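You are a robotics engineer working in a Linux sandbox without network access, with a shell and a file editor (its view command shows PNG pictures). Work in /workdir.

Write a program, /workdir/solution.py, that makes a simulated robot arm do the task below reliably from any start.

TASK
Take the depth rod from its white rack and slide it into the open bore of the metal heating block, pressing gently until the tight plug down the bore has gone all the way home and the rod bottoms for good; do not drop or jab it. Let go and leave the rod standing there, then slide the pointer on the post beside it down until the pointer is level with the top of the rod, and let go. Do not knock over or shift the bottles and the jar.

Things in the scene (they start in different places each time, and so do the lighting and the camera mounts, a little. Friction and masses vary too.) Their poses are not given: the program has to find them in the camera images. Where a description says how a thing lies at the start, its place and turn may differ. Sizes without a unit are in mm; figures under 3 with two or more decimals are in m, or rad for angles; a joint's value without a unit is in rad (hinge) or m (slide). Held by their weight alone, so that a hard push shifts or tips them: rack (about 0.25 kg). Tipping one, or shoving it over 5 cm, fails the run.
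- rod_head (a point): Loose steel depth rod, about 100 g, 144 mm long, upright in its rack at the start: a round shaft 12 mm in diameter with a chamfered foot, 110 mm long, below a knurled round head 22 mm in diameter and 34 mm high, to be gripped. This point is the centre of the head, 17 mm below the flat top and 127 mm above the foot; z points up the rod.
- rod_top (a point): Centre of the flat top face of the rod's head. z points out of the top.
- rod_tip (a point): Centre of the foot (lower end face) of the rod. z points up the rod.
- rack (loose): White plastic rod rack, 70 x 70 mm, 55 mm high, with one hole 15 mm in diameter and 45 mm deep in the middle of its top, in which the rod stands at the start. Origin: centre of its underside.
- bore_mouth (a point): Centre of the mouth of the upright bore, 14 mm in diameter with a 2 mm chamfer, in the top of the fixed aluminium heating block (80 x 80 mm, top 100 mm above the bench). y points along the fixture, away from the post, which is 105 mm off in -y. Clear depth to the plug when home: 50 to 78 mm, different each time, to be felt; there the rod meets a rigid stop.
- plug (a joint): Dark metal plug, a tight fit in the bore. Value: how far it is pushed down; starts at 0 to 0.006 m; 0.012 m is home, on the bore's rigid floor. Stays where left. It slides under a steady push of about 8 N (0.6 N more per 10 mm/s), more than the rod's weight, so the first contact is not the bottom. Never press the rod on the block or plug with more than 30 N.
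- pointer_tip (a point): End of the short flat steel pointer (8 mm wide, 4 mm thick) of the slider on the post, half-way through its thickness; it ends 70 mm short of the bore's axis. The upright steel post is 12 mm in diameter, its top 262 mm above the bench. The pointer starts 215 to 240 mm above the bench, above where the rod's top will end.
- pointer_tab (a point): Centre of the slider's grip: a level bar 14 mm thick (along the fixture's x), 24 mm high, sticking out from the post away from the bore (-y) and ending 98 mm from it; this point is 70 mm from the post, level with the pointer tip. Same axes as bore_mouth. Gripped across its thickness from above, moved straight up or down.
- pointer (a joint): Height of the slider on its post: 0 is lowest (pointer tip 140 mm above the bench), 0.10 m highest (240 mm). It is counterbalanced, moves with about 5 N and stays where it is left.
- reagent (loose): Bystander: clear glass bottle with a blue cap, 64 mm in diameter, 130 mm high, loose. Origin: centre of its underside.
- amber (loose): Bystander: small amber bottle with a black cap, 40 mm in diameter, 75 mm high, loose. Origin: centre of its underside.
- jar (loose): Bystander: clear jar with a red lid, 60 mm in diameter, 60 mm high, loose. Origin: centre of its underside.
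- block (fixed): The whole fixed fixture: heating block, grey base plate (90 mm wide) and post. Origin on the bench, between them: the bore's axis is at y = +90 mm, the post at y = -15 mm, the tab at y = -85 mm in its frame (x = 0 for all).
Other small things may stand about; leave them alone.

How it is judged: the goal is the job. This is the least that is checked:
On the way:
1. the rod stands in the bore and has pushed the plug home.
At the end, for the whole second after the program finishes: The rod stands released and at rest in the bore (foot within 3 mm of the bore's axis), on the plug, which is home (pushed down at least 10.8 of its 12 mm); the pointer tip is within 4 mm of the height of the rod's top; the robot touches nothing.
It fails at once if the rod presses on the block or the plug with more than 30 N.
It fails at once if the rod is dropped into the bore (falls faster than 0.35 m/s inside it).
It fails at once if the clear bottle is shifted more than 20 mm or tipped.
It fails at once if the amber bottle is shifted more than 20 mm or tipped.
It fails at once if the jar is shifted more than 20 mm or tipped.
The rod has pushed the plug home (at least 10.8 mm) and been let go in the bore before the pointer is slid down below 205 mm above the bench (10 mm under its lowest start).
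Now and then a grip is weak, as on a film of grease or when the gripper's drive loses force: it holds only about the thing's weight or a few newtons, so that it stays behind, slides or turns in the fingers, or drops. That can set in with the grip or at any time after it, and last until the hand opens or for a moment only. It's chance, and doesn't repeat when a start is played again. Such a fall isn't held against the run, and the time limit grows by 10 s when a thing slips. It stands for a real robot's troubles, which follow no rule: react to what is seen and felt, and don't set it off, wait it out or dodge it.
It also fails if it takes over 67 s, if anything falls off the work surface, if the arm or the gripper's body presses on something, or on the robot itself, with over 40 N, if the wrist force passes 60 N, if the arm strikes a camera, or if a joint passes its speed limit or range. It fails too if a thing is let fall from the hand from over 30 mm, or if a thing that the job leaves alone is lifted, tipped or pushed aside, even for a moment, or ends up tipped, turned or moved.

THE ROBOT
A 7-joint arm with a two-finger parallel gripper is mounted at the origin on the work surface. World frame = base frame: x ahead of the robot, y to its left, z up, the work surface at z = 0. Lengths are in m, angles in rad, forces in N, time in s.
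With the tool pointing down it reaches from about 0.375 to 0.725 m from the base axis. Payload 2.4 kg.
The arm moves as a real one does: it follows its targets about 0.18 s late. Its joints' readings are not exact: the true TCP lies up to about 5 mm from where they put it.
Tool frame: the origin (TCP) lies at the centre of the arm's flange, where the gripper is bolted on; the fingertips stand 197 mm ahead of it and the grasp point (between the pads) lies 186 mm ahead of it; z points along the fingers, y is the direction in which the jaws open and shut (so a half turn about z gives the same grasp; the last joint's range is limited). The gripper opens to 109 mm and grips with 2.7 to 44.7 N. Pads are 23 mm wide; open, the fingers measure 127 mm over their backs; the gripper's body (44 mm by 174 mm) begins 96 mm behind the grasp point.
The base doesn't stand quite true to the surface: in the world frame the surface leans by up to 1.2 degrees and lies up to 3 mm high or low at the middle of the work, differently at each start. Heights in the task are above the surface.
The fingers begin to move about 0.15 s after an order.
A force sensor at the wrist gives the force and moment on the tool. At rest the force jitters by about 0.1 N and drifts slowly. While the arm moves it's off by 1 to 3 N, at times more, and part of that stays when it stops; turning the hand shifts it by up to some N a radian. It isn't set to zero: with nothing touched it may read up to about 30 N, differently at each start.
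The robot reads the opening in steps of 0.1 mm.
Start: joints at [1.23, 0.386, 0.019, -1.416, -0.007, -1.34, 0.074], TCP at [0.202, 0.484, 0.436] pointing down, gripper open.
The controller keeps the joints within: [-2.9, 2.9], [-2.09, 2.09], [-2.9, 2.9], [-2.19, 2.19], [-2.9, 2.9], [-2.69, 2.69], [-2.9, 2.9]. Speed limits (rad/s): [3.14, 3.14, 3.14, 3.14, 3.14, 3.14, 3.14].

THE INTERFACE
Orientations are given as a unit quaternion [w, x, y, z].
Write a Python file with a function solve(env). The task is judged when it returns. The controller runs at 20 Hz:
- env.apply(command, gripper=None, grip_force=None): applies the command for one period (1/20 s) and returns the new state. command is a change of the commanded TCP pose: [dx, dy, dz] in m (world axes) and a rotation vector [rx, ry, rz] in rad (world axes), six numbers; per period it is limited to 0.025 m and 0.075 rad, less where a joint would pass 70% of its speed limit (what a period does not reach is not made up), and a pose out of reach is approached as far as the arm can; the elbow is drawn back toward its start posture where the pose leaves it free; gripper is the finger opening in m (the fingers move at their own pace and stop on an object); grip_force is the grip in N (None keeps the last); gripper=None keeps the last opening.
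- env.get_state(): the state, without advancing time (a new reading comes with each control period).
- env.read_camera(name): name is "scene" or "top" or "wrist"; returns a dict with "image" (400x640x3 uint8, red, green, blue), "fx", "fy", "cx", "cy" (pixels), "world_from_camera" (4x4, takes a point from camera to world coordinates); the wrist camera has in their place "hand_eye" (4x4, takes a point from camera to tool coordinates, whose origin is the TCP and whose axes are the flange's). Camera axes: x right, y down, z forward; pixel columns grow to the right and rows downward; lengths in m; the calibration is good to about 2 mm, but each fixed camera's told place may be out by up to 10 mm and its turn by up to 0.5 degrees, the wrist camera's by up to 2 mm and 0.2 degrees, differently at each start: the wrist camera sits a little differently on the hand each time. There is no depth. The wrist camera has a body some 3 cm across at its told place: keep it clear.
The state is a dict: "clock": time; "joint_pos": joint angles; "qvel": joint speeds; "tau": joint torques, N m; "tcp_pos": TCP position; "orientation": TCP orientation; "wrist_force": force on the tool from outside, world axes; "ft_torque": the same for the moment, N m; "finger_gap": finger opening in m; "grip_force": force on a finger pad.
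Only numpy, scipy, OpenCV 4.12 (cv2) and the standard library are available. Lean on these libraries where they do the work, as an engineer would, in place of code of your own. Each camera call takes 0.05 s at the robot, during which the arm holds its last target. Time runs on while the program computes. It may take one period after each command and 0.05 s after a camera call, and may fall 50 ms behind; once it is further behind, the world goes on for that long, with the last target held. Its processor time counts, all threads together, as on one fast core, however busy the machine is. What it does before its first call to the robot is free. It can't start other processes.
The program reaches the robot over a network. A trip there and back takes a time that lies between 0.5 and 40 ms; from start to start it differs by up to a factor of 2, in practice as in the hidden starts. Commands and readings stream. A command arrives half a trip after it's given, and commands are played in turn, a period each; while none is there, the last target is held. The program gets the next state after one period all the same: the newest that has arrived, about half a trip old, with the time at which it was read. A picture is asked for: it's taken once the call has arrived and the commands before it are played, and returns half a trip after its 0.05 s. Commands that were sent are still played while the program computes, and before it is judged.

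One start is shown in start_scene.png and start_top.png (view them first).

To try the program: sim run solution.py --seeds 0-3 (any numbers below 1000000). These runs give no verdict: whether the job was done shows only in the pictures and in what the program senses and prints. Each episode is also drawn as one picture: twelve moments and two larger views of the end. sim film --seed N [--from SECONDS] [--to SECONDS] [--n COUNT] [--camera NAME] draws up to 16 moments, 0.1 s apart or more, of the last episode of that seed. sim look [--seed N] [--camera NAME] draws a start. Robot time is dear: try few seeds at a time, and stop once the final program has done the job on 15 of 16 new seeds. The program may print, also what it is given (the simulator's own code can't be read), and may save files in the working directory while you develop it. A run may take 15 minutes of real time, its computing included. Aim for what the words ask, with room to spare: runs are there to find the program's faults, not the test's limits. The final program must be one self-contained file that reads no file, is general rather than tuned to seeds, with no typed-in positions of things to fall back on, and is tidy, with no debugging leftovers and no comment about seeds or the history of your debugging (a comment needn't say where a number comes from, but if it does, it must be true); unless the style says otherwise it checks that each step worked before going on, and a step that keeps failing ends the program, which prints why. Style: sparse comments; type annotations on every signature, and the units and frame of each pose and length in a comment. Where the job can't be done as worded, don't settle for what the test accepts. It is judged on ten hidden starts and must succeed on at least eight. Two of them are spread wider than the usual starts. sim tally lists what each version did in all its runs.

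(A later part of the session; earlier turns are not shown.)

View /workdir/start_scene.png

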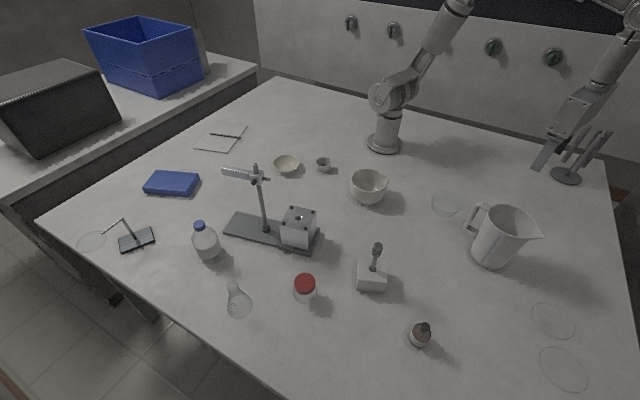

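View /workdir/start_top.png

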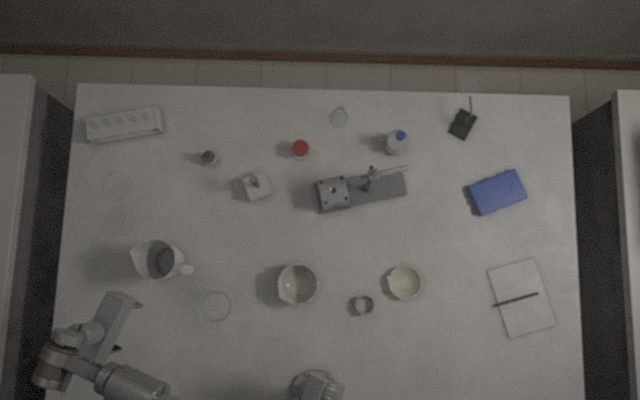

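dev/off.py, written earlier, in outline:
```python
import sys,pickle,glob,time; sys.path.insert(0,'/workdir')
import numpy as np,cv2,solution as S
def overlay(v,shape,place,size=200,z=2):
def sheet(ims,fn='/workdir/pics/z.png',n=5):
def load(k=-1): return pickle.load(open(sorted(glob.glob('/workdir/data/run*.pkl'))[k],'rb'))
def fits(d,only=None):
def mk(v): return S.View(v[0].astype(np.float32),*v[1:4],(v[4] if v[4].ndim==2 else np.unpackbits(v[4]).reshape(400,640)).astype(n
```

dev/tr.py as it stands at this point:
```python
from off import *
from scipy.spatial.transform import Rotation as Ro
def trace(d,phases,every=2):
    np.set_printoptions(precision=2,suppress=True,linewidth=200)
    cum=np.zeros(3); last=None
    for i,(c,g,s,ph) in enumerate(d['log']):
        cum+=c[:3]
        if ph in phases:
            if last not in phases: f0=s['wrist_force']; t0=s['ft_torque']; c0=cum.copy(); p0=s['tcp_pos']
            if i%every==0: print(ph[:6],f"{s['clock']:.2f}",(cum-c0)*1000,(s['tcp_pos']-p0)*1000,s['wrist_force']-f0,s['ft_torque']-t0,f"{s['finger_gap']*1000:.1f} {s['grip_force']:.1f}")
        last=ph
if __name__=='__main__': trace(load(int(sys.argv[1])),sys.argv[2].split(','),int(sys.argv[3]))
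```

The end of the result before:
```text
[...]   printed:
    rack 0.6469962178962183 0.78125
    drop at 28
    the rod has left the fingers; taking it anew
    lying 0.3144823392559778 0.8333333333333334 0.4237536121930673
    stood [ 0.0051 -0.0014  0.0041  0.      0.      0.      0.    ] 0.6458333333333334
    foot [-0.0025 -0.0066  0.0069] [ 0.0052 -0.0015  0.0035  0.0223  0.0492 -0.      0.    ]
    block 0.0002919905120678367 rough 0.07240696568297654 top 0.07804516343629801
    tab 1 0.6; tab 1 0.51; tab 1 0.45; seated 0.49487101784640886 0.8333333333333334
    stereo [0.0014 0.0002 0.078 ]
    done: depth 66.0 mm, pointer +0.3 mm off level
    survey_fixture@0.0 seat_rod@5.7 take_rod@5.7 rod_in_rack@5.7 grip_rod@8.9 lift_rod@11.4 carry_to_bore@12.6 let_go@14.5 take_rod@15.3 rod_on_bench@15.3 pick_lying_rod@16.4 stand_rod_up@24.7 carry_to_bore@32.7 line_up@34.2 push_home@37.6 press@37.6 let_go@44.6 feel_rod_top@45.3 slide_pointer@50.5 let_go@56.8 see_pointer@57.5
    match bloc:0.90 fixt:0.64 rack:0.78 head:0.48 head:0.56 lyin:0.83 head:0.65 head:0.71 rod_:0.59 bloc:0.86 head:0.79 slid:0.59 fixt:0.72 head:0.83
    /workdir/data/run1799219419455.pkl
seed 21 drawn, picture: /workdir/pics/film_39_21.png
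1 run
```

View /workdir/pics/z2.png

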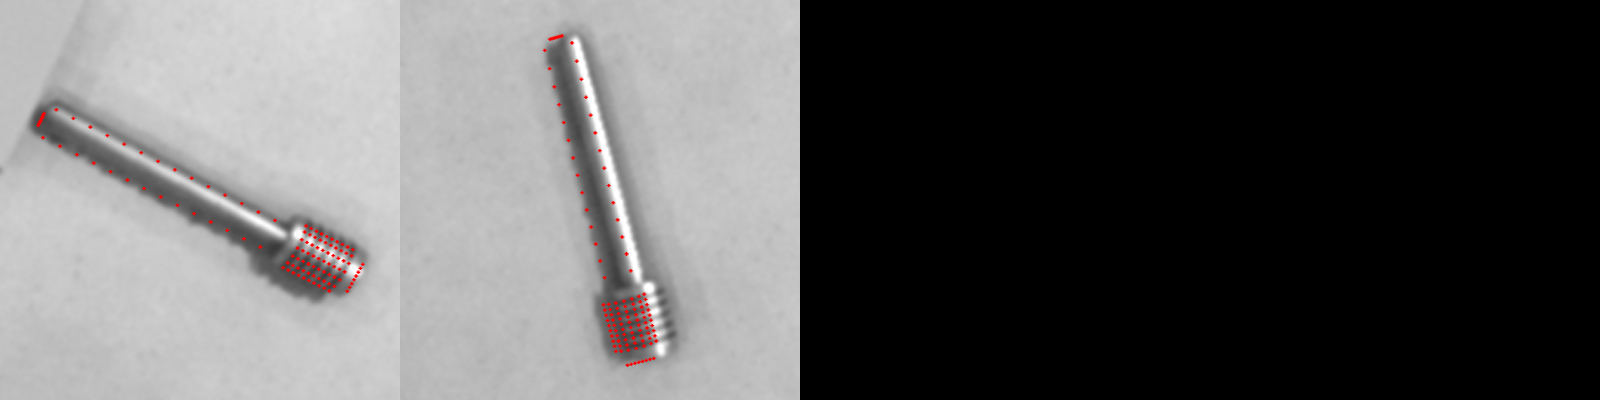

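```bash
cd /workdir; sim film --seed 21 --from 22 --to 37 --n 16 --camera scene; cd dev; python3 -c "
from off import *
import tr
d=load(); sheet(fits(d,lambda sh,ph: ph in('rod_on_bench','stand_rod_up','line_up','press','seat_rod')),n=5); tr.trace(d,['pick_lying_rod','stand_rod_up'],8);tr.trace(d,['press'],6)"
```

View /workdir/pics/z.png

```text
picture: /workdir/pics/part_1_21.png
rod_on_bench lying_rod_shape 16.4 [ 0.5969  0.1271  0.0091  0.      0.     -0.9756  0.    ] 0.83
stand_rod_up head_shape 32.7 [ 0.0051 -0.0014  0.0041  0.      0.      0.      0.    ] 0.65
line_up head_shape 34.3 [ 0.0051 -0.0014  0.0039  0.      0.      0.      0.    ] 0.71
line_up rod_shape 36.8 [ 0.0052 -0.0015  0.0035  0.0223  0.0492  0.      0.    ] 0.59
line_up block_shape 36.8 [ 0.5367  0.0357  0.0992 -0.0088  0.0201 -0.2918  0.1302] 0.86
seat_rod head_shape 44.3 [ 0.0052 -0.0016  0.0038  0.0223  0.0492 -0.      0.    ] 0.79
pick_l 16.99 [ 0.55 -0.15 -0.82] [ 0.02  0.   -0.  ] [-0.24 -0.18  0.11] [-0.01  0.    0.  ] 108.9 0.0
pick_l 17.39 [  7.83  -2.11 -11.84] [ 2.71 -1.76 -2.92] [-0.9  -1.09 -0.45] [-0.   -0.    0.02] 61.4 0.0
pick_l 17.79 [ 21.35  -5.77 -32.3 ] [ 13.42  -4.65 -19.01] [-0.75 -1.52  0.04] [-0.   -0.01  0.11] 44.0 0.0
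pick_l 18.19 [ 37.15 -10.04 -56.25] [ 28.58  -8.68 -41.87] [-0.28 -0.35 -0.27] [0.   0.01 0.3 ] 44.0 0.0
pick_l 18.59 [ 50.64 -13.7  -76.71] [ 43.75 -12.7  -64.78] [-1.5  -2.35  0.06] [ 0.01 -0.    0.54] 44.0 0.0
pick_l 18.99 [ 57.9  -15.66 -87.73] [ 54.53 -15.53 -81.11] [-0.73 -2.94  0.16] [ 0.02 -0.    0.67] 44.0 0.0
pick_l 19.39 [  58.06  -16.02 -111.15] [ 58.85 -15.27 -88.91] [-1.2  -3.15  1.01] [ 0.02 -0.    0.7 ] 44.0 0.0
pick_l 19.79 [  56.78  -16.58 -174.75] [  57.82  -16.09 -145.79] [-0.92 -3.86  0.52] [0.01 0.   0.71] 44.0 0.0
pick_l 20.19 [  56.7   -16.61 -178.64] [  56.99  -16.59 -177.96] [-1.65 -3.11  0.06] [0.02 0.   0.71] 44.0 0.0
pick_l 20.59 [  56.7   -16.61 -178.64] [  57.04  -16.74 -179.83] [-1.6  -3.2  -0.32] [ 0.01 -0.01  0.71] 44.0 0.0
pick_l 20.99 [  55.79  -16.81 -206.25] [  56.3   -16.95 -183.67] [-1.44 -3.01  0.51] [0.   0.03 0.72] 44.0 0.0
pick_l 21.39 [  55.04  -17.13 -243.6 ] [  55.54  -16.97 -225.42] [-2.44 -2.79  0.61] [ 0.01 -0.    0.71] 44.0 0.0
pick_l 21.79 [  54.52  -17.36 -269.45] [  54.93  -17.25 -257.47] [-1.88 -2.58  0.11] [ 0.01 -0.    0.74] 44.0 0.0
pick_l 22.19 [  54.23  -17.49 -283.81] [  54.5   -17.43 -277.67] [-2.4  -3.34  0.13] [ 0.01 -0.    0.71] 44.0 0.0
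pick_l 22.59 [  54.17  -17.51 -287.05] [  54.31  -17.51 -286.39] [-1.55 -2.92  0.04] [0.01 0.01 0.7 ] 44.0 0.0
pick_l 22.99 [  54.17  -17.51 -287.05] [  54.27  -17.52 -287.84] [-2.02 -3.08  0.01] [0.02 0.   0.72] 44.0 0.0
pick_l 23.39 [  54.17  -17.51 -287.05] [  54.21  -17.54 -288.56] [-1.95 -2.86 -0.03] [0.01 0.01 0.72] 32.8 0.0
pick_l 23.79 [  54.39  -17.42 -274.67] [  54.26  -17.5  -286.72] [-1.47 -3.   -1.19] [-0.02 -0.01  0.72] 21.5 38.9
pick_l 24.19 [  55.81  -16.79 -196.26] [  55.24  -17.09 -240.73] [-1.76 -2.89 -0.77] [-0.03 -0.02  0.72] 21.5 38.9
pick_l 24.59 [  57.11  -16.21 -124.12] [  56.78  -16.43 -155.38] [-1.98 -3.09 -0.19] [-0.01 -0.02  0.72] 21.5 38.9
stand_ 24.99 [  56.83  -14.39 -117.1 ] [  57.11  -15.98 -118.59] [-1.81 -3.36 -0.6 ] [-0.02 -0.02  0.72] 21.5 38.9
stand_ 25.39 [  54.59   -4.9  -117.18] [  57.12  -10.17 -116.17] [-1.39 -3.25 -1.15] [-0.02 -0.03  0.67] 21.5 38.9
stand_ 25.79 [  51.05   10.25 -117.32] [  54.21    2.4  -116.31] [-0.3  -2.54 -1.58] [-0.   -0.03  0.5 ] 21.5 38.9
stand_ 26.19 [  47.22   26.68 -117.47] [  50.53   18.59 -116.44] [-1.23 -1.72 -0.76] [ 0.02 -0.03  0.27] 21.5 38.9
stand_ 26.59 [  44.18   39.59 -117.58] [  47.35   31.83 -116.61] [-0.07  0.14 -0.2 ] [ 0.03 -0.01  0.09] 21.5 38.9
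stand_ 26.99 [  42.85   45.17 -117.63] [  45.12   40.9  -116.51] [-0.73 -0.38 -1.15] [ 0.03 -0.02  0.01] 21.5 38.9
stand_ 27.39 [  26.99   -6.2  -139.56] [  37.81   38.32 -122.24] [-0.64  0.21 -0.47] [ 0.07  0.04 -0.01] 21.5 38.9
stand_ 27.79 [   0.27  -91.   -210.18] [  12.45  -52.82 -174.96] [-0.51  0.66 -0.65] [-0.28  0.33 -0.06] 21.5 38.9
stand_ 28.19 [  -4.02 -104.67 -220.08] [  -1.23 -101.36 -216.87] [ 0.02  0.99 -0.  ] [-0.44  0.43 -0.09] 21.5 38.9
stand_ 28.59 [  -3.87 -104.87 -208.29] [  -5.27 -108.46 -220.48] [-0.17  1.25  0.7 ] [-0.41  0.44 -0.06] 21.8 6.0
stand_ 28.99 [  -1.19  -97.59 -180.47] [  -2.87 -101.06 -196.62] [0.27 1.92 0.24] [-0.23  0.29 -0.09] 21.8 6.0
stand_ 29.39 [   1.54  -89.79 -158.22] [  -0.91  -90.94 -171.63] [-0.25  0.8  -0.26] [-0.17  0.2  -0.08] 21.9 6.0
stand_ 29.79 [   4.27  -81.64 -142.02] [   1.78  -82.82 -152.37] [-0.3   0.95  0.13] [-0.08  0.13 -0.07] 21.8 6.0
stand_ 30.19 [   6.94  -73.32 -132.21] [   3.84  -73.35 -136.81] [-0.19  0.59 -1.06] [-0.06  0.05 -0.06] 21.8 6.0
stand_ 30.59 [   9.5  -65.  -129. ] [   6.83  -65.02 -130.18] [-0.48 -0.55 -0.56] [ 0.08  0.   -0.03] 21.8 6.0
stand_ 30.99 [   9.5  -65.  -129. ] [   9.6   -64.64 -129.2 ] [-0.54  0.21 -1.24] [ 0.14 -0.01  0.01] 21.8 6.0
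stand_ 31.39 [  13.07  -53.11 -129.18] [  11.07  -61.33 -129.13] [-0.92 -0.49 -1.02] [-0.   -0.01 -0.  ] 21.2 40.0
stand_ 31.79 [  14.1   -50.51 -115.2 ] [  13.93  -49.84 -127.75] [-0.42 -0.49 -0.51] [-0.01 -0.    0.  ] 21.2 40.0
stand_ 32.19 [ 15.26 -50.01 -57.55] [ 15.65 -51.94 -89.32] [-0.81 -0.33 -1.23] [ 0. -0.  0.] 21.2 40.0
stand_ 32.59 [ 15.93 -49.71 -24.24] [ 16.32 -51.07 -36.11] [-0.17  0.   -1.52] [ 0.01 -0.02  0.  ] 21.2 40.0
press 37.69 [0. 0. 0.] [-0.   -0.2   0.03] [0.27 0.56 0.17] [-0.  0.  0.] 21.2 40.0
press 37.99 [-0.05 -0.02 -2.4 ] [-0.05 -0.02 -0.21] [0.26 0.27 0.32] [-0.    0.01  0.  ] 21.2 40.0
press 38.37 [-0.12 -0.05 -6.  ] [-0.58  0.97 -3.12] [ 0.83  0.41 -0.1 ] [0.01 0.01 0.02] 21.2 40.0
press 38.67 [-0.19 -0.08 -9.6 ] [-0.41  0.86 -6.53] [0.44 0.22 0.06] [0.   0.01 0.01] 21.2 40.0
press 39.05 [ -0.28  -0.12 -14.1 ] [ -0.28   0.78 -11.05] [ 0.37  0.48 -0.07] [-0.01  0.01  0.  ] 21.2 40.0
press 39.35 [ -0.46  -0.2  -23.09] [ -0.62   1.31 -17.15] [-1.    0.68 -0.26] [0.11 0.25 0.03] 21.2 40.0
press 39.73 [ -0.65  -0.28 -32.09] [ -0.76   1.81 -26.33] [-0.68  0.53  0.45] [0.05 0.37 0.01] 21.2 40.0
press 40.12 [ -0.82  -0.36 -40.49] [ -0.92   1.6  -37.27] [-1.32  0.47  0.21] [0.1  0.45 0.02] 21.2 40.0
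press 40.42 [ -0.96  -0.4  -45.89] [ -1.02   0.84 -42.2 ] [-1.55  0.98  0.57] [0.23 0.59 0.02] 21.2 40.0
press 40.80 [ -1.17  -0.39 -51.29] [ -1.17   0.32 -48.24] [-1.81  0.83  0.76] [0.33 0.68 0.03] 21.2 40.0
press 41.10 [ -1.43  -0.35 -56.68] [ -1.33  -0.08 -52.97] [-1.47  1.76  1.02] [0.4  0.75 0.03] 21.2 40.0
press 41.48 [ -1.7   -0.27 -62.08] [ -1.56   0.36 -58.52] [-1.68  1.18  0.74] [0.34 0.71 0.03] 21.2 40.0
press 41.87 [ -1.9   -0.26 -67.48] [ -1.82   0.53 -65.07] [-1.39  0.79  0.19] [0.28 0.61 0.03] 21.2 40.0
press 42.17 [ -2.05  -0.29 -72.87] [ -1.96   0.55 -69.14] [-1.86  1.31  0.33] [0.24 0.59 0.02] 21.2 40.0
press 42.55 [ -2.43  -0.16 -75.87] [ -2.13   0.66 -72.62] [-2.71  1.45  9.19] [0.43 1.   0.04] 21.2 40.1
press 42.85 [ -2.81  -0.05 -77.66] [ -2.41   0.72 -74.35] [-2.35  1.14  9.02] [0.41 0.92 0.03] 21.2 40.1
press 43.23 [ -3.15   0.05 -79.45] [ -2.7    0.78 -76.2 ] [-2.73  1.33  9.07] [0.39 0.84 0.03] 21.2 40.1
press 43.61 [ -3.52   0.14 -81.22] [ -3.01   0.81 -77.96] [-2.32  1.27 11.15] [0.42 0.87 0.03] 21.2 40.1
press 43.91 [ -3.93   0.28 -82.34] [ -3.16   0.84 -78.36] [-2.97  1.21 14.61] [0.47 1.02 0.04] 21.2 40.1
```

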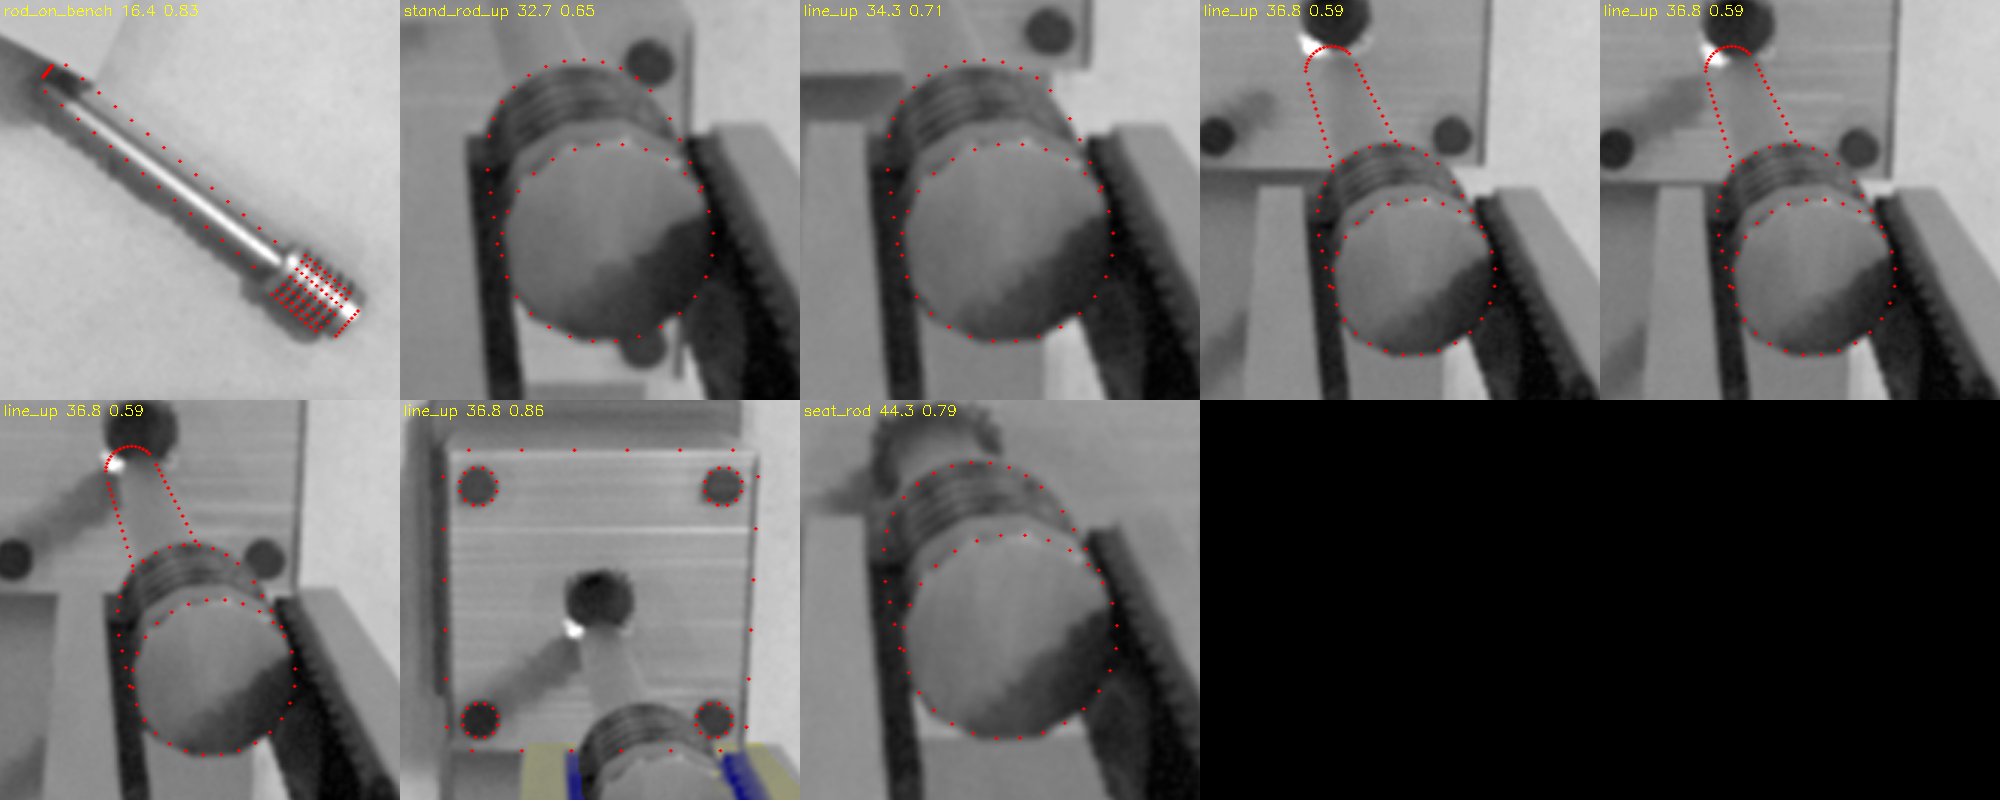

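View /workdir/pics/part_1_21.png

```bash
cd /workdir; sed -n '/^# -* the arm/,$p' solution.py
```

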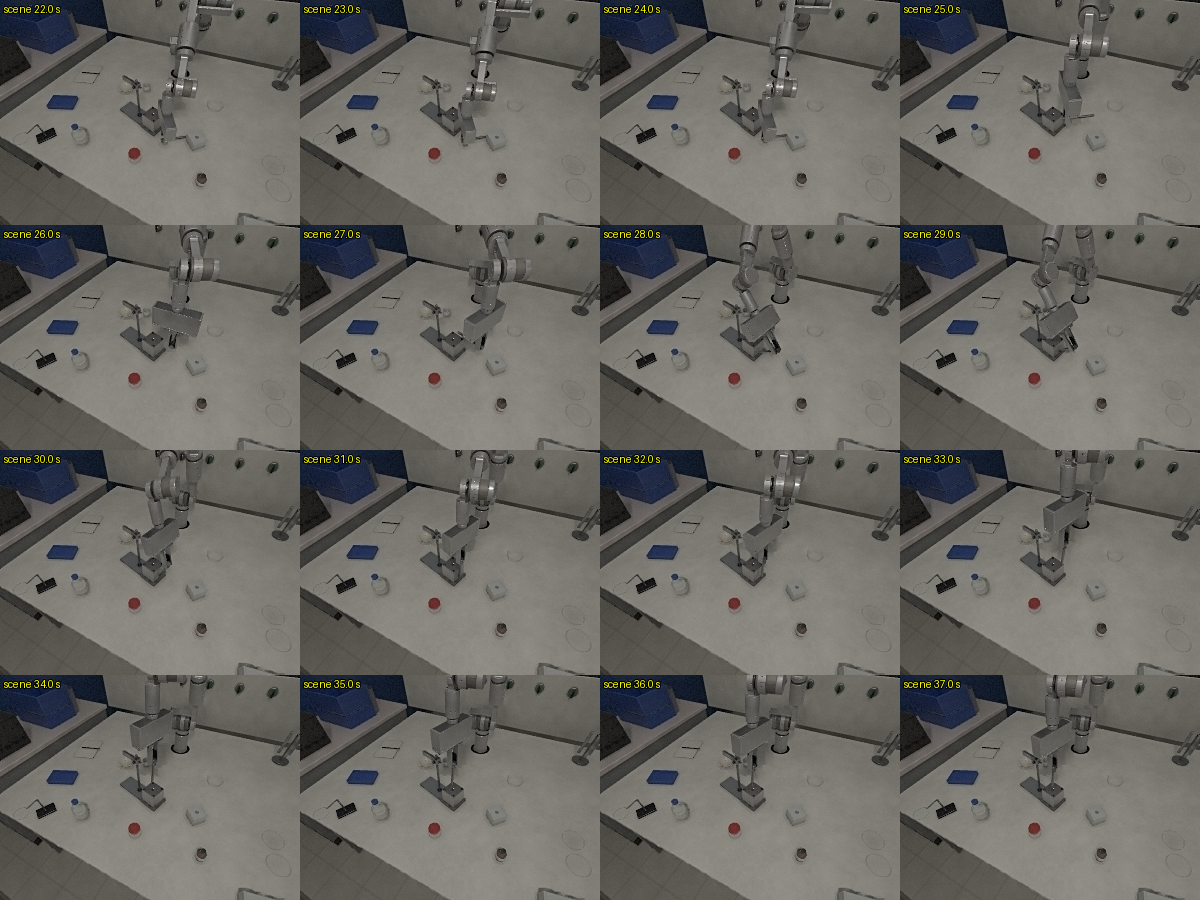

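```text
# ---------------------------------------------------------------- the arm

class Arm:
    """Moves the hand frame in the world, and reads the wrist's sensors."""

    def __init__(self, env: Any) -> None:
        self.env = env
        self.state = env.get_state()
        self.target = self.pose  # world pose at which the hand would come to rest
        self.force_zero = self.state["wrist_force"]
        self.grip = GRIP  # N
        self.carrying = False

    @property
    def pose(self) -> Array:
        """Measured world pose of the hand."""
        tool = shift(*self.state["tcp_pos"])
        tool[:3, :3] = Rotation.from_quat(self.state["orientation"], scalar_first=True).as_matrix()
        return tool @ TOOL_FROM_HAND

    @property
    def force(self) -> Array:
        """Force on the hand since the last tare, N, world axes."""
        return self.state["wrist_force"] - self.force_zero

    @property
    def gap(self) -> float:
        return self.state["finger_gap"]

    @property
    def holds_head(self) -> bool:
        return abs(self.gap - 2 * HEAD_RADIUS) < 0.003

    def step(self, target: Array, opening: float | None = None) -> None:
        """One period toward a world pose of the hand; opening in m."""
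        old, new = (pose @ np.linalg.inv(TOOL_FROM_HAND) for pose in (self.target, target))
        command = np.r_[new[:3, 3] - old[:3, 3], rotvec_between(old, new)]
        self.state = self.env.apply(command, gripper=opening, grip_force=self.grip)
        self.target = target
        if self.carrying and not self.holds_head:
            self.carrying = False
            raise Slipped("the rod has left the fingers")

    def nudge(self, offset: Vector, opening: float | None = None) -> None:
        """One period that moves the target by a world offset, m."""
        self.step(shift(*offset) @ self.target, opening)

    def glide(self, goal: Array, speed: float = 0.25, opening: float | None = None) -> None:
        """Send a smooth straight move to a world pose; speed is its mean, m/s."""
        start = self.target
        travel, turn = goal[:3, 3] - start[:3, 3], rotvec_between(start, goal)
        distance, angle = np.linalg.norm(travel), np.linalg.norm(turn)
        duration = max(distance / speed, np.sqrt(1.5 * distance / speed), angle / 1.0, np.sqrt(angle), 0.15)
        for share in 0.5 - 0.5 * np.cos(np.linspace(0, np.pi, int(duration / PERIOD) + 2)[1:]):
            pose = spin(share * turn) @ start
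            pose[:3, 3] = start[:3, 3] + share * travel
            self.step(pose, opening)

    def settle(self) -> None:
        """Wait until the free hand is at rest, and take its pose there as the target."""
        trail = []
        while len(trail) < 8 or (np.linalg.norm(trail[-1] - trail[-3]) > 0.0004 and len(trail) < 20):
            self.step(self.target)
            trail.append(self.pose[:3, 3])
        self.target = self.pose

    def move(self, goal: Array, speed: float = 0.25, opening: float | None = None,
             tolerance: float = 0.010) -> None:
        """Go to a world pose, to within a tolerance (m), and come to rest."""
        for _ in range(TRIES):
            self.glide(goal, speed, opening)
            self.settle()
            miss = np.linalg.norm(self.pose[:3, 3] - goal[:3, 3])
            if miss < tolerance:
                return
        if miss > tolerance + 0.002:
            raise StepFailed(f"the arm stays {miss * 1000:.0f} mm from {goal[:3, 3].round(3)}")

    def swing(self, goal: Array, speed: float = 0.25, opening: float | None = None) -> None:
        """Glide to a world pose with the fingers down, turning the way that the last joint allows."""
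        start, end = (twist_of(pose) for pose in (self.target, goal))
        if abs(end - start) > 3.0:
            middle = spin([0, 0, (end - start) / 2]) @ self.target
            middle[:3, 3] = (self.target[:3, 3] + goal[:3, 3]) / 2
            self.glide(middle, speed, opening)
        self.glide(goal, speed, opening)

    def tare(self) -> None:
        readings = []
        for _ in range(4):
            self.step(self.target)
            readings.append(self.state["wrist_force"])
        self.force_zero = np.mean(readings, 0)

    def give(self, axis: Array) -> Array:
        """World offset (m) by which to yield, in one period, to force across a unit axis."""
        side = self.force - axis * (axis @ self.force)
        size = np.linalg.norm(side)
        return side / max(size, 1e-6) * np.clip((size - 1.5) * 4e-5, 0, 4e-4)

    def set_fingers(self, opening: float) -> None:
        """Move the fingers to an opening (m) or onto an object, yielding to sideways force."""
        gaps = []
        while len(gaps) < 7 or (abs(gaps[-1] - gaps[-3]) > 0.0003 and len(gaps) < 30):
            self.nudge(self.give(UP), opening)
            gaps.append(self.gap)

    def feel(self, axis: Array, reach: float) -> Array:
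        """Go down a unit axis, at most `reach` (m), to a light touch; returns the hand's world position, m."""
        self.tare()
        for _ in range(int(reach / (FEEL_SPEED * PERIOD))):
            self.nudge(-axis * FEEL_SPEED * PERIOD)
            if self.force @ axis > TOUCH_FORCE:
                point = self.pose[:3, 3]
                self.nudge(axis * 0.004)
                return point
        raise StepFailed("the fingertips do not meet the surface they feel for")

    def hand_view(self, masked: bool = False) -> View:
        """A wrist picture in the hand frame, with the fingers masked or not."""
        shot = self.env.read_camera("wrist")
        self.state = self.env.get_state()
        view = make_view(shot, np.linalg.inv(TOOL_FROM_HAND) @ shot["hand_eye"])
        for side in (-1, 1) if masked else ():
            finger = np.array([[x, side * (self.gap / 2 + y), z] for x in (-0.0125, 0.0125)
                               for y, z in ((0, -0.012), (0.007, -0.012), (0, 0.096), (0.016, 0.096))])
            cv2.fillConvexPoly(view.clear, cv2.convexHull(view.project(finger).astype(np.int32)), 0)
        return view

    def world_view(self) -> View:
        """A wrist picture in the world frame, fingers masked; the hand must be at rest."""
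        return self.hand_view(masked=True).moved(self.pose)


# ---------------------------------------------------------------- the job

class Job:
    def __init__(self, env: Any) -> None:
        self.arm = Arm(env)
        shots = [env.read_camera(name) for name in ("top", "scene")]
        self.place, self.racks = overview([make_view(shot, shot["world_from_camera"]) for shot in shots])
        self.jaw_offset = 0.0  # hand y (m) at which the wrist camera sees the middle of the jaws
        self.held = np.eye(4)  # hand pose of the rod as last gripped

    @property
    def fixture(self) -> Array:
        """World pose of the fixture."""
        return pose_of(self.place)

    def hand_at(self, point: Vector) -> Array:
        """World pose of the hand at a world point (m), square with the fixture, jaws across it."""
        pose = self.fixture @ spin([0, 0, np.pi / 2])
        pose[:3, 3] = point
        return pose

    def hand_over(self, x: float, y: float, z: float) -> Array:
        """As hand_at, for a point (m) in the fixture frame."""
        return self.hand_at((self.fixture @ [x, y, z, 1])[:3])

    def rise(self, height: float = CRUISE) -> None:
        """Go up the bore's direction to a world height of the grasp point, m."""
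        climb = max(height - self.arm.target[2, 3], 0)
        self.arm.glide(shift(*(climb * self.fixture[:3, 2])) @ self.arm.target)

    def stereo_pair(self) -> list[View]:
        """World views of the whole fixture from either side of it."""
        self.rise()
        middle = self.hand_over(0, -0.070, CRUISE - BLOCK_TOP)
        middle[:2, 3] = within_reach(middle[:2, 3])
        poses = [middle @ shift(y=side) for side in (-0.055, 0.055)]
        poses.sort(key=lambda pose: np.linalg.norm(pose[:3, 3] - self.arm.target[:3, 3]))
        views = []
        for pose in poses:
            self.arm.move(pose, opening=0.002, tolerance=0.02)
            views.append(self.arm.world_view())
        return views

    def survey_fixture(self) -> None:
        for _ in range(2):
            views = self.stereo_pair()
            place, _ = scan(views, screws_shape, self.place,
                            {0: around(0.024, 0.0015), 1: around(0.024, 0.0015), 5: around(0.08, 0.04)})
            place, _ = fit(views, block_shape, place, [0.005, 0.005, 0.005, 0, 0, 0.05, 0])
            place[6] = 0.128
            place, _ = scan(views, fixture_shape, place, {3: around(0.025, 0.005), 4: around(0.025, 0.005),
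                                                          5: around(0.007, 0.007), 6: around(0.016, 0.004)})
            self.place, match = fit(views, fixture_shape, place, [0.003, 0.003, 0.003, 0.01, 0.01, 0.02, 0.005], sway=SWAY)
            if match > 0.5:
                return
        raise StepFailed("the wrist camera does not find the fixture")

    def rod_in_rack(self) -> Array | None:
        """World pose of the rod if it stands in its rack."""
        for rack in self.racks:
            if np.linalg.norm(self.arm.target[:2, 3] - rack) > 0.03:
                self.rise()
                self.arm.glide(self.hand_at([*rack, CRUISE]) @ shift(x=0.02), opening=0.07)
            self.rise(RACKED_ROD_TOP + 0.040)
            self.arm.move(self.hand_at([*rack, RACKED_ROD_TOP + 0.055]) @ shift(x=0.02), opening=0.07)
            guess = np.r_[self.bench_point(rack, RACKED_ROD_TOP), self.place[3:]]
            views = [self.arm.world_view()]
            place, score = scan(views, racked_rod_shape, guess, {0: around(0.030, 0.001), 1: around(0.030, 0.001)})
            place, match = fit(views, racked_rod_shape, place, [0.005, 0.005, 0.001, 0.03, 0.03, 0, 0])
            print("rack", score, match)
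            if score > 0.3 and match > 0.5:
                self.racks = [place[:2]]
                return pose_of(place)
        return None

    def fit_seated_rod(self, views: Sequence[View]) -> Array | None:
        """World pose of the rod if the views show it standing in the bore."""
        guess = place_of(self.fixture @ shift(z=0.088))
        place, score = scan(views, head_shape, guess,
                            {0: around(0.005, 0.001), 1: around(0.005, 0.001), 2: around(0.028, 0.002)})
        place, match = fit(views, head_shape, place, [0.003, 0.003, 0.005, 0.01, 0.01, 0, 0])
        print("seated", score, match)
        return pose_of(place) if score > 0.25 and match > 0.5 else None

    def rod_in_bore(self) -> Array | None:
        """World pose of the rod if it stands in the bore."""
        self.rise(BLOCK_TOP + 0.150)
        views = []
        for side in (-0.03, 0.03):
            self.arm.move(self.hand_over(side, 0.015, 0.150), opening=0.09)
            views.append(self.arm.world_view())
        return self.fit_seated_rod(views)

    def track_head(self) -> float:
        """Update the gripped rod's hand pose for sliding along the fingers; returns the slide, m, up positive."""
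        views = [self.arm.hand_view()]
        place, _ = scan(views, head_shape, place_of(self.held), {2: around(0.030, 0.001)})
        place, match = fit(views, head_shape, place, [0, 0.0005, 0.005, 0, 0, 0, 0])
        if match < 0.3:
            raise StepFailed("the rod's head is not seen in the hand")
        slid = place[2] - self.held[2, 3]
        self.held[2, 3] = place[2]
        return slid

    def close_on_head(self) -> None:
        self.arm.tare()
        self.arm.set_fingers(0.0)
        if not self.arm.holds_head:
            raise Slipped("the fingers have missed the rod's head")
        self.arm.carrying = True

    def grip_rod(self, rod: Array) -> None:
        """Close on the head of the rod that stands at a world pose."""
        grasp = self.hand_at((rod @ [0, 0, -GRASP_BELOW_TOP, 1])[:3]) @ shift(y=-self.jaw_offset)
        self.arm.glide(grasp @ shift(z=0.045), opening=OPENING)
        self.arm.move(grasp, 0.12, tolerance=0.0015)
        self.close_on_head()
        views = [self.arm.hand_view()]
        prior = np.r_[local(self.arm.pose, rod[:3, 3]), 0, 0, 0, 0]
        prior[1] = self.jaw_offset
        place, _ = scan(views, head_shape, prior, {1: around(0.003, 0.001), 2: around(0.008, 0.001)})
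        place, _ = fit(views, head_shape, place, [0.001, 0.002, 0.001, 0, 0, 0, 0], prior)
        self.held, self.jaw_offset = pose_of(place), place[1]

    def let_go(self) -> None:
        self.arm.carrying, self.arm.grip = False, GRIP
        self.arm.set_fingers(OPENING)
        self.arm.target = self.arm.pose
        if self.arm.gap < OPENING - 0.01:
            raise StepFailed("the fingers do not open")

    def lift_rod(self) -> None:
        """Draw the gripped rod part way out of the rack, and check that it comes along."""
        grasp = self.arm.target
        self.arm.move(grasp @ shift(z=0.020), 0.08)
        slid = -self.track_head()
        if slid > 0.003:
            self.arm.move(grasp @ shift(z=min(slid, 0.020)), 0.05)
            raise Slipped("the rod stays behind in the rack")

    def bench_point(self, spot: Array, height: float) -> Array:
        """World point (m) at a height above the bench, over a world x, y."""
        x, y, _ = local(self.fixture, np.r_[spot, height])
        return (self.fixture @ [x, y, height - BLOCK_TOP, 1])[:3]

    def rod_on_bench(self) -> Array | None:
        """World place of the rod if it lies on the bench near the hand."""
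        spot = self.arm.pose[:2, 3]
        self.rise()
        for offset in ((0.0, 0.0), (-0.10, 0.10), (0.08, -0.12)):
            self.arm.swing(self.hand_at([*within_reach(spot + offset), CRUISE]), opening=0.109)
            self.arm.settle()
            place = find_lying_rod(self.arm.world_view(), self.bench_point(spot + offset, HEAD_RADIUS)[2])
            if place is not None:
                return place
        return None

    def pick_lying_rod(self, place: Array) -> None:
        """Grip the lying rod (world place) by its head, from above, with its foot away from the camera."""
        arm, axis = self.arm, self.fixture[:3, 2]
        grasp = self.hand_at(self.bench_point(place[:2], FINGERTIP + 0.003))
        outward = np.arctan2(place[1], place[0])
        twist = np.clip(np.angle(np.exp(1j * (place[5] - outward))), -MAX_TWIST, MAX_TWIST)
        grasp = grasp @ spin([0, 0, twist - twist_of(grasp)]) @ shift(y=-self.jaw_offset)
        arm.swing(grasp @ shift(z=0.20), opening=0.044)
        arm.move(grasp @ shift(z=0.11))
        arm.tare()
        for share in np.linspace(0, 1, 36):
            arm.step(grasp @ shift(z=0.11 * (1 - share) ** 2))
            if arm.force @ axis > SEAT_FORCE:
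                self.rise()
                raise StepFailed("something is in the way of the lying rod")
        arm.settle()
        self.close_on_head()
        arm.glide(arm.target @ shift(z=0.17), 0.2)

    def stand_rod_up(self) -> None:
        """Turn the level rod upright in a light grip, its foot propped on the block's far wall."""
        arm = self.arm

        def propped(slope: float, gap: float) -> Array:
            """World pose of the hand with the rod at a slope (rad) from upright, its foot a gap (m) off the wall."""
            reach = HEAD_TO_FOOT * np.array([np.sin(slope), np.cos(slope)])
            return self.hand_over(0, WALL_Y + gap + reach[0], reach[1] - 0.055) @ spin([0, -slope, 0])

        arm.swing(self.hand_over(0, 0.160, 0.085))
        arm.glide(propped(np.pi / 4, 0.012))
        arm.glide(propped(np.pi / 4, 0.002), 0.08)
        arm.grip = PIVOT_GRIP
        for slope in np.linspace(np.pi / 4, 0, 44):
            arm.step(propped(slope, SHAFT_RADIUS * np.cos(slope) - 0.001))
        for _ in range(8):
            arm.step(arm.target)
        arm.grip = GRIP
        arm.glide(arm.target @ shift(x=0.015), 0.08)
        arm.glide(arm.target @ shift(z=0.105), 0.15)
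        views = [arm.hand_view()]
        prior = np.array([0, self.jaw_offset, 0.012, 0, 0, 0, 0])
        place, _ = scan(views, head_shape, prior, {0: around(0.008, 0.001), 2: around(0.014, 0.001)})
        place, match = fit(views, head_shape, place, [0.003, 0.001, 0.004, 0, 0, 0, 0], prior)
        print("stood", place, match)
        if match < 0.35:
            raise StepFailed("the rod has not turned upright in the fingers")
        self.held = pose_of(place)

    def take_rod(self, spot: str) -> bool:
        """Grip the rod, looking first at a spot: rack, bore or bench. True if it is in the bore already."""
        rod = self.rod_in_rack() if spot == "rack" else self.rod_in_bore() if spot == "bore" else None
        if rod is not None:
            self.grip_rod(rod)
            if spot == "rack":
                self.lift_rod()
            return spot == "bore"
        place = self.rod_on_bench()
        if place is None:
            raise StepFailed("the rod is found neither standing nor lying flat on the bench")
        self.pick_lying_rod(place)
        self.stand_rod_up()
        return False

    def hand_for_foot(self, height: float) -> Array:
        """World pose of the hand that puts the held rod on the bore's axis, its foot at a fixture z, m."""
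        return self.hand_over(0, 0, height + ROD_LENGTH) @ np.linalg.inv(self.held)

    @property
    def foot(self) -> Array:
        """The held rod's foot in the fixture frame, m."""
        return local(self.fixture, (self.arm.pose @ self.held @ [0, 0, -ROD_LENGTH, 1])[:3])

    def carry_to_bore(self) -> None:
        above = self.hand_for_foot(0.045)
        self.arm.glide(self.arm.target @ shift(z=above[2, 3] - self.arm.target[2, 3]), 0.15)
        self.arm.move(above, 0.15)

    def line_up(self) -> None:
        """Bring the rod's foot just over the bore, in line with it, seeing both with the same camera."""
        self.track_head()
        views = []
        for height in (0.026, 0.016, 0.007):
            self.arm.glide(self.hand_for_foot(height), 0.10)
            for _ in range(3):
                self.arm.step(self.arm.target)
            views.append(self.arm.hand_view())
        self.arm.settle()
        prior = place_of(self.held)
        place, _ = scan(views, rod_shape, prior, {3: around(0.02, 0.005), 4: around(0.08, 0.005)})
        place, match = fit(views, rod_shape, place, [0.0003, 0.001, 0.001, 0.02, 0.05, 0, 0], prior)
        if match > 0.35:
            self.held = pose_of(place)
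        place, match = fit([self.arm.world_view()], block_shape, self.place, [0.002, 0.002, 0, 0, 0, 0, 0])
        if match > 0.5:
            self.place = place
        print("foot", self.foot, place_of(self.held))
        if np.hypot(*self.foot[:2]) > 0.0007:
            self.arm.move(self.hand_for_foot(0.007), 0.08, tolerance=0.001)

    def press(self) -> bool:
        """Push the held rod down the bore; True at the rigid stop, False if it catches short of the plug."""
        arm, axis = self.arm, self.fixture[:3, 2]
        arm.tare()
        lowest = self.held[2, 3]  # hand z of the rod's top
        firm = 0
        for count in range(1, 400):
            if count % 10 == 0:
                self.track_head()
                lowest = min(lowest, self.held[2, 3])
            push, depth = arm.force @ axis, -self.foot[2]
            yielding = self.held[2, 3] - lowest > 0.006
            if depth < PLUG_DEPTH - 0.006 and (push > CATCH_FORCE or yielding):
                return False
            if yielding:
                raise Slipped("the rod slides up in the fingers")
            firm = firm + 1 if push > SEAT_FORCE and np.linalg.norm(arm.force - push * axis) < 5 else 0
            if firm >= 5:
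                return depth > BORE_DEPTH[0] - 0.005
            if depth > BORE_DEPTH[1] + 0.015:
                break
            speed = 0.012 if depth < 0.004 else 0.030 if depth < PLUG_DEPTH - 0.012 else 0.018
            if push > TOUCH_FORCE:
                speed = min(0.006, 0.0008 * (SEAT_FORCE + 2 - push))
            arm.nudge(arm.give(axis) - axis * speed * PERIOD)
        raise StepFailed("the rod meets no rigid stop in the bore")

    def push_home(self) -> None:
        for _ in range(TRIES):
            if self.press():
                return
            print(f"the rod catches {-self.foot[2] * 1000:.0f} mm down the bore; lining it up anew")
            self.arm.move(self.arm.pose @ shift(z=0.020 - self.foot[2]), 0.05)
            self.line_up()
        raise StepFailed("the rod keeps catching in the bore")

    def seat_rod(self) -> float:
        """Stand the rod in the bore with the plug home; returns the rough fixture z (m) of its top."""
        spot = "rack"
        for _ in range(TRIES):
            try:
                if not self.take_rod(spot):
                    self.carry_to_bore()
                    self.line_up()
                self.push_home()
                self.track_head()
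                top = self.foot[2] + ROD_LENGTH
                self.arm.glide(self.arm.target @ shift(z=0.004), 0.08)
                self.let_go()
                return top
            except Slipped as slip:
                print(f"{slip}; taking it anew")
                hand = self.arm.pose[:2, 3]
                holes = {"rack": self.racks[0], "bore": self.place[:2]}
                spot = next((name for name, hole in holes.items() if np.linalg.norm(hand - hole) < 0.015), "bench")
                self.let_go()
        raise StepFailed("the rod keeps slipping")

    def feel_rod_top(self, rough: float) -> float:
        """Fixture z (m) of the seated rod's top: the fingertips touch the block astride the rod, then the rod."""
        arm, axis = self.arm, self.fixture[:3, 2]
        arm.move(self.hand_over(0, 0, FINGERTIP + 0.007) @ shift(y=-self.jaw_offset), 0.15)
        block = arm.feel(axis, 0.018)
        above = self.hand_over(0, 0, rough + FINGERTIP + 0.010) @ shift(y=-self.jaw_offset)
        arm.move(above)
        arm.set_fingers(0.002)
        top = axis @ (arm.feel(axis, 0.024) - block)
        print("block", local(self.fixture, block)[2] - FINGERTIP, "rough", rough, "top", top)
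        if not BORE_DEPTH[0] - 0.003 < ROD_LENGTH - top < BORE_DEPTH[1] + 0.003:
            raise StepFailed(f"the rod's top stands {top * 1000:.0f} mm above the block, so it is not seated")
        return top

    def slide_pointer(self, goal: float) -> None:
        """Move the pointer toward a fixture z (m); gives up early if the tab slips in the fingers."""
        arm, axis = self.arm, self.fixture[:3, 2]
        self.rise()
        arm.glide(self.hand_over(0, TAB_Y, CRUISE - BLOCK_TOP), opening=OPENING)
        arm.move(self.hand_over(0, TAB_Y, self.place[6] - 0.003) @ shift(y=-self.jaw_offset), 0.12, tolerance=0.002)
        arm.tare()
        arm.set_fingers(0.0)
        end = axis @ arm.pose[:3, 3] + goal - self.place[6]
        gripped, _ = fit([arm.hand_view(masked=True)], slider_shape,
                         place_of(np.linalg.inv(arm.pose) @ self.fixture, self.place[6]),
                         [0.001, 0.001, 0, 0, 0, 0.003, 0.001])
        for count in range(1, 160):
            left = end - axis @ arm.pose[:3, 3]
            if abs(left) < 0.0006:
                break
            if count % 12 == 0:
                seen, _ = scan([arm.hand_view(masked=True)], slider_shape, gripped, {6: around(0.030, 0.001)})
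                print("tab", round(1000 * (seen[6] - gripped[6])), round(_, 2), end="; ")
                if abs(seen[6] - gripped[6]) > 0.0065 or abs(arm.gap - TAB_THICKNESS) > 0.003:
                    print("the tab slips in the fingers; taking it anew")
                    break
            arm.nudge(arm.give(axis) + axis * PERIOD * np.clip(1.8 * left + 0.001 * np.sign(left), -0.04, 0.04))
        arm.nudge(axis * (axis @ (arm.pose - arm.target)[:3, 3]))  # the target leads the hand
        self.let_go()

    def see_pointer(self) -> float:
        """Fixture z (m) of the pointer; also checks that the rod still stands in the bore."""
        views = self.stereo_pair()
        place, _ = scan(views, slider_shape, np.r_[self.place[:6], SLIDE_RANGE[0]],
                        {6: np.arange(0, np.ptp(SLIDE_RANGE), 0.001)})
        self.place, match = fit(views, fixture_shape, place, [0.002, 0.002, 0.002, 0.002, 0.002, 0.003, 0.005], sway=SWAY)
        if match < 0.45:
            raise StepFailed("the wrist camera does not find the pointer")
        rod = self.fit_seated_rod(views)
        if rod is None:
            raise StepFailed("the rod is no longer seen in the bore")
        print("stereo", local(self.fixture, rod[:3, 3]))
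        return self.place[6]

    def run(self) -> None:
        self.survey_fixture()
        rod_top = self.feel_rod_top(self.seat_rod())
        for _ in range(TRIES):
            self.slide_pointer(rod_top)
            error = self.see_pointer() - rod_top
            if abs(error) < LEVEL_TOLERANCE:
                print(f"done: depth {(ROD_LENGTH - rod_top) * 1000:.1f} mm, pointer {error * 1000:+.1f} mm off level")
                return
        raise StepFailed("the pointer does not end level with the rod's top")


def solve(env: Any) -> None:
    cv2.setNumThreads(1)
    try:
        Job(env).run()
    except StepFailed as failure:
        print(f"stopped: {failure}")
```

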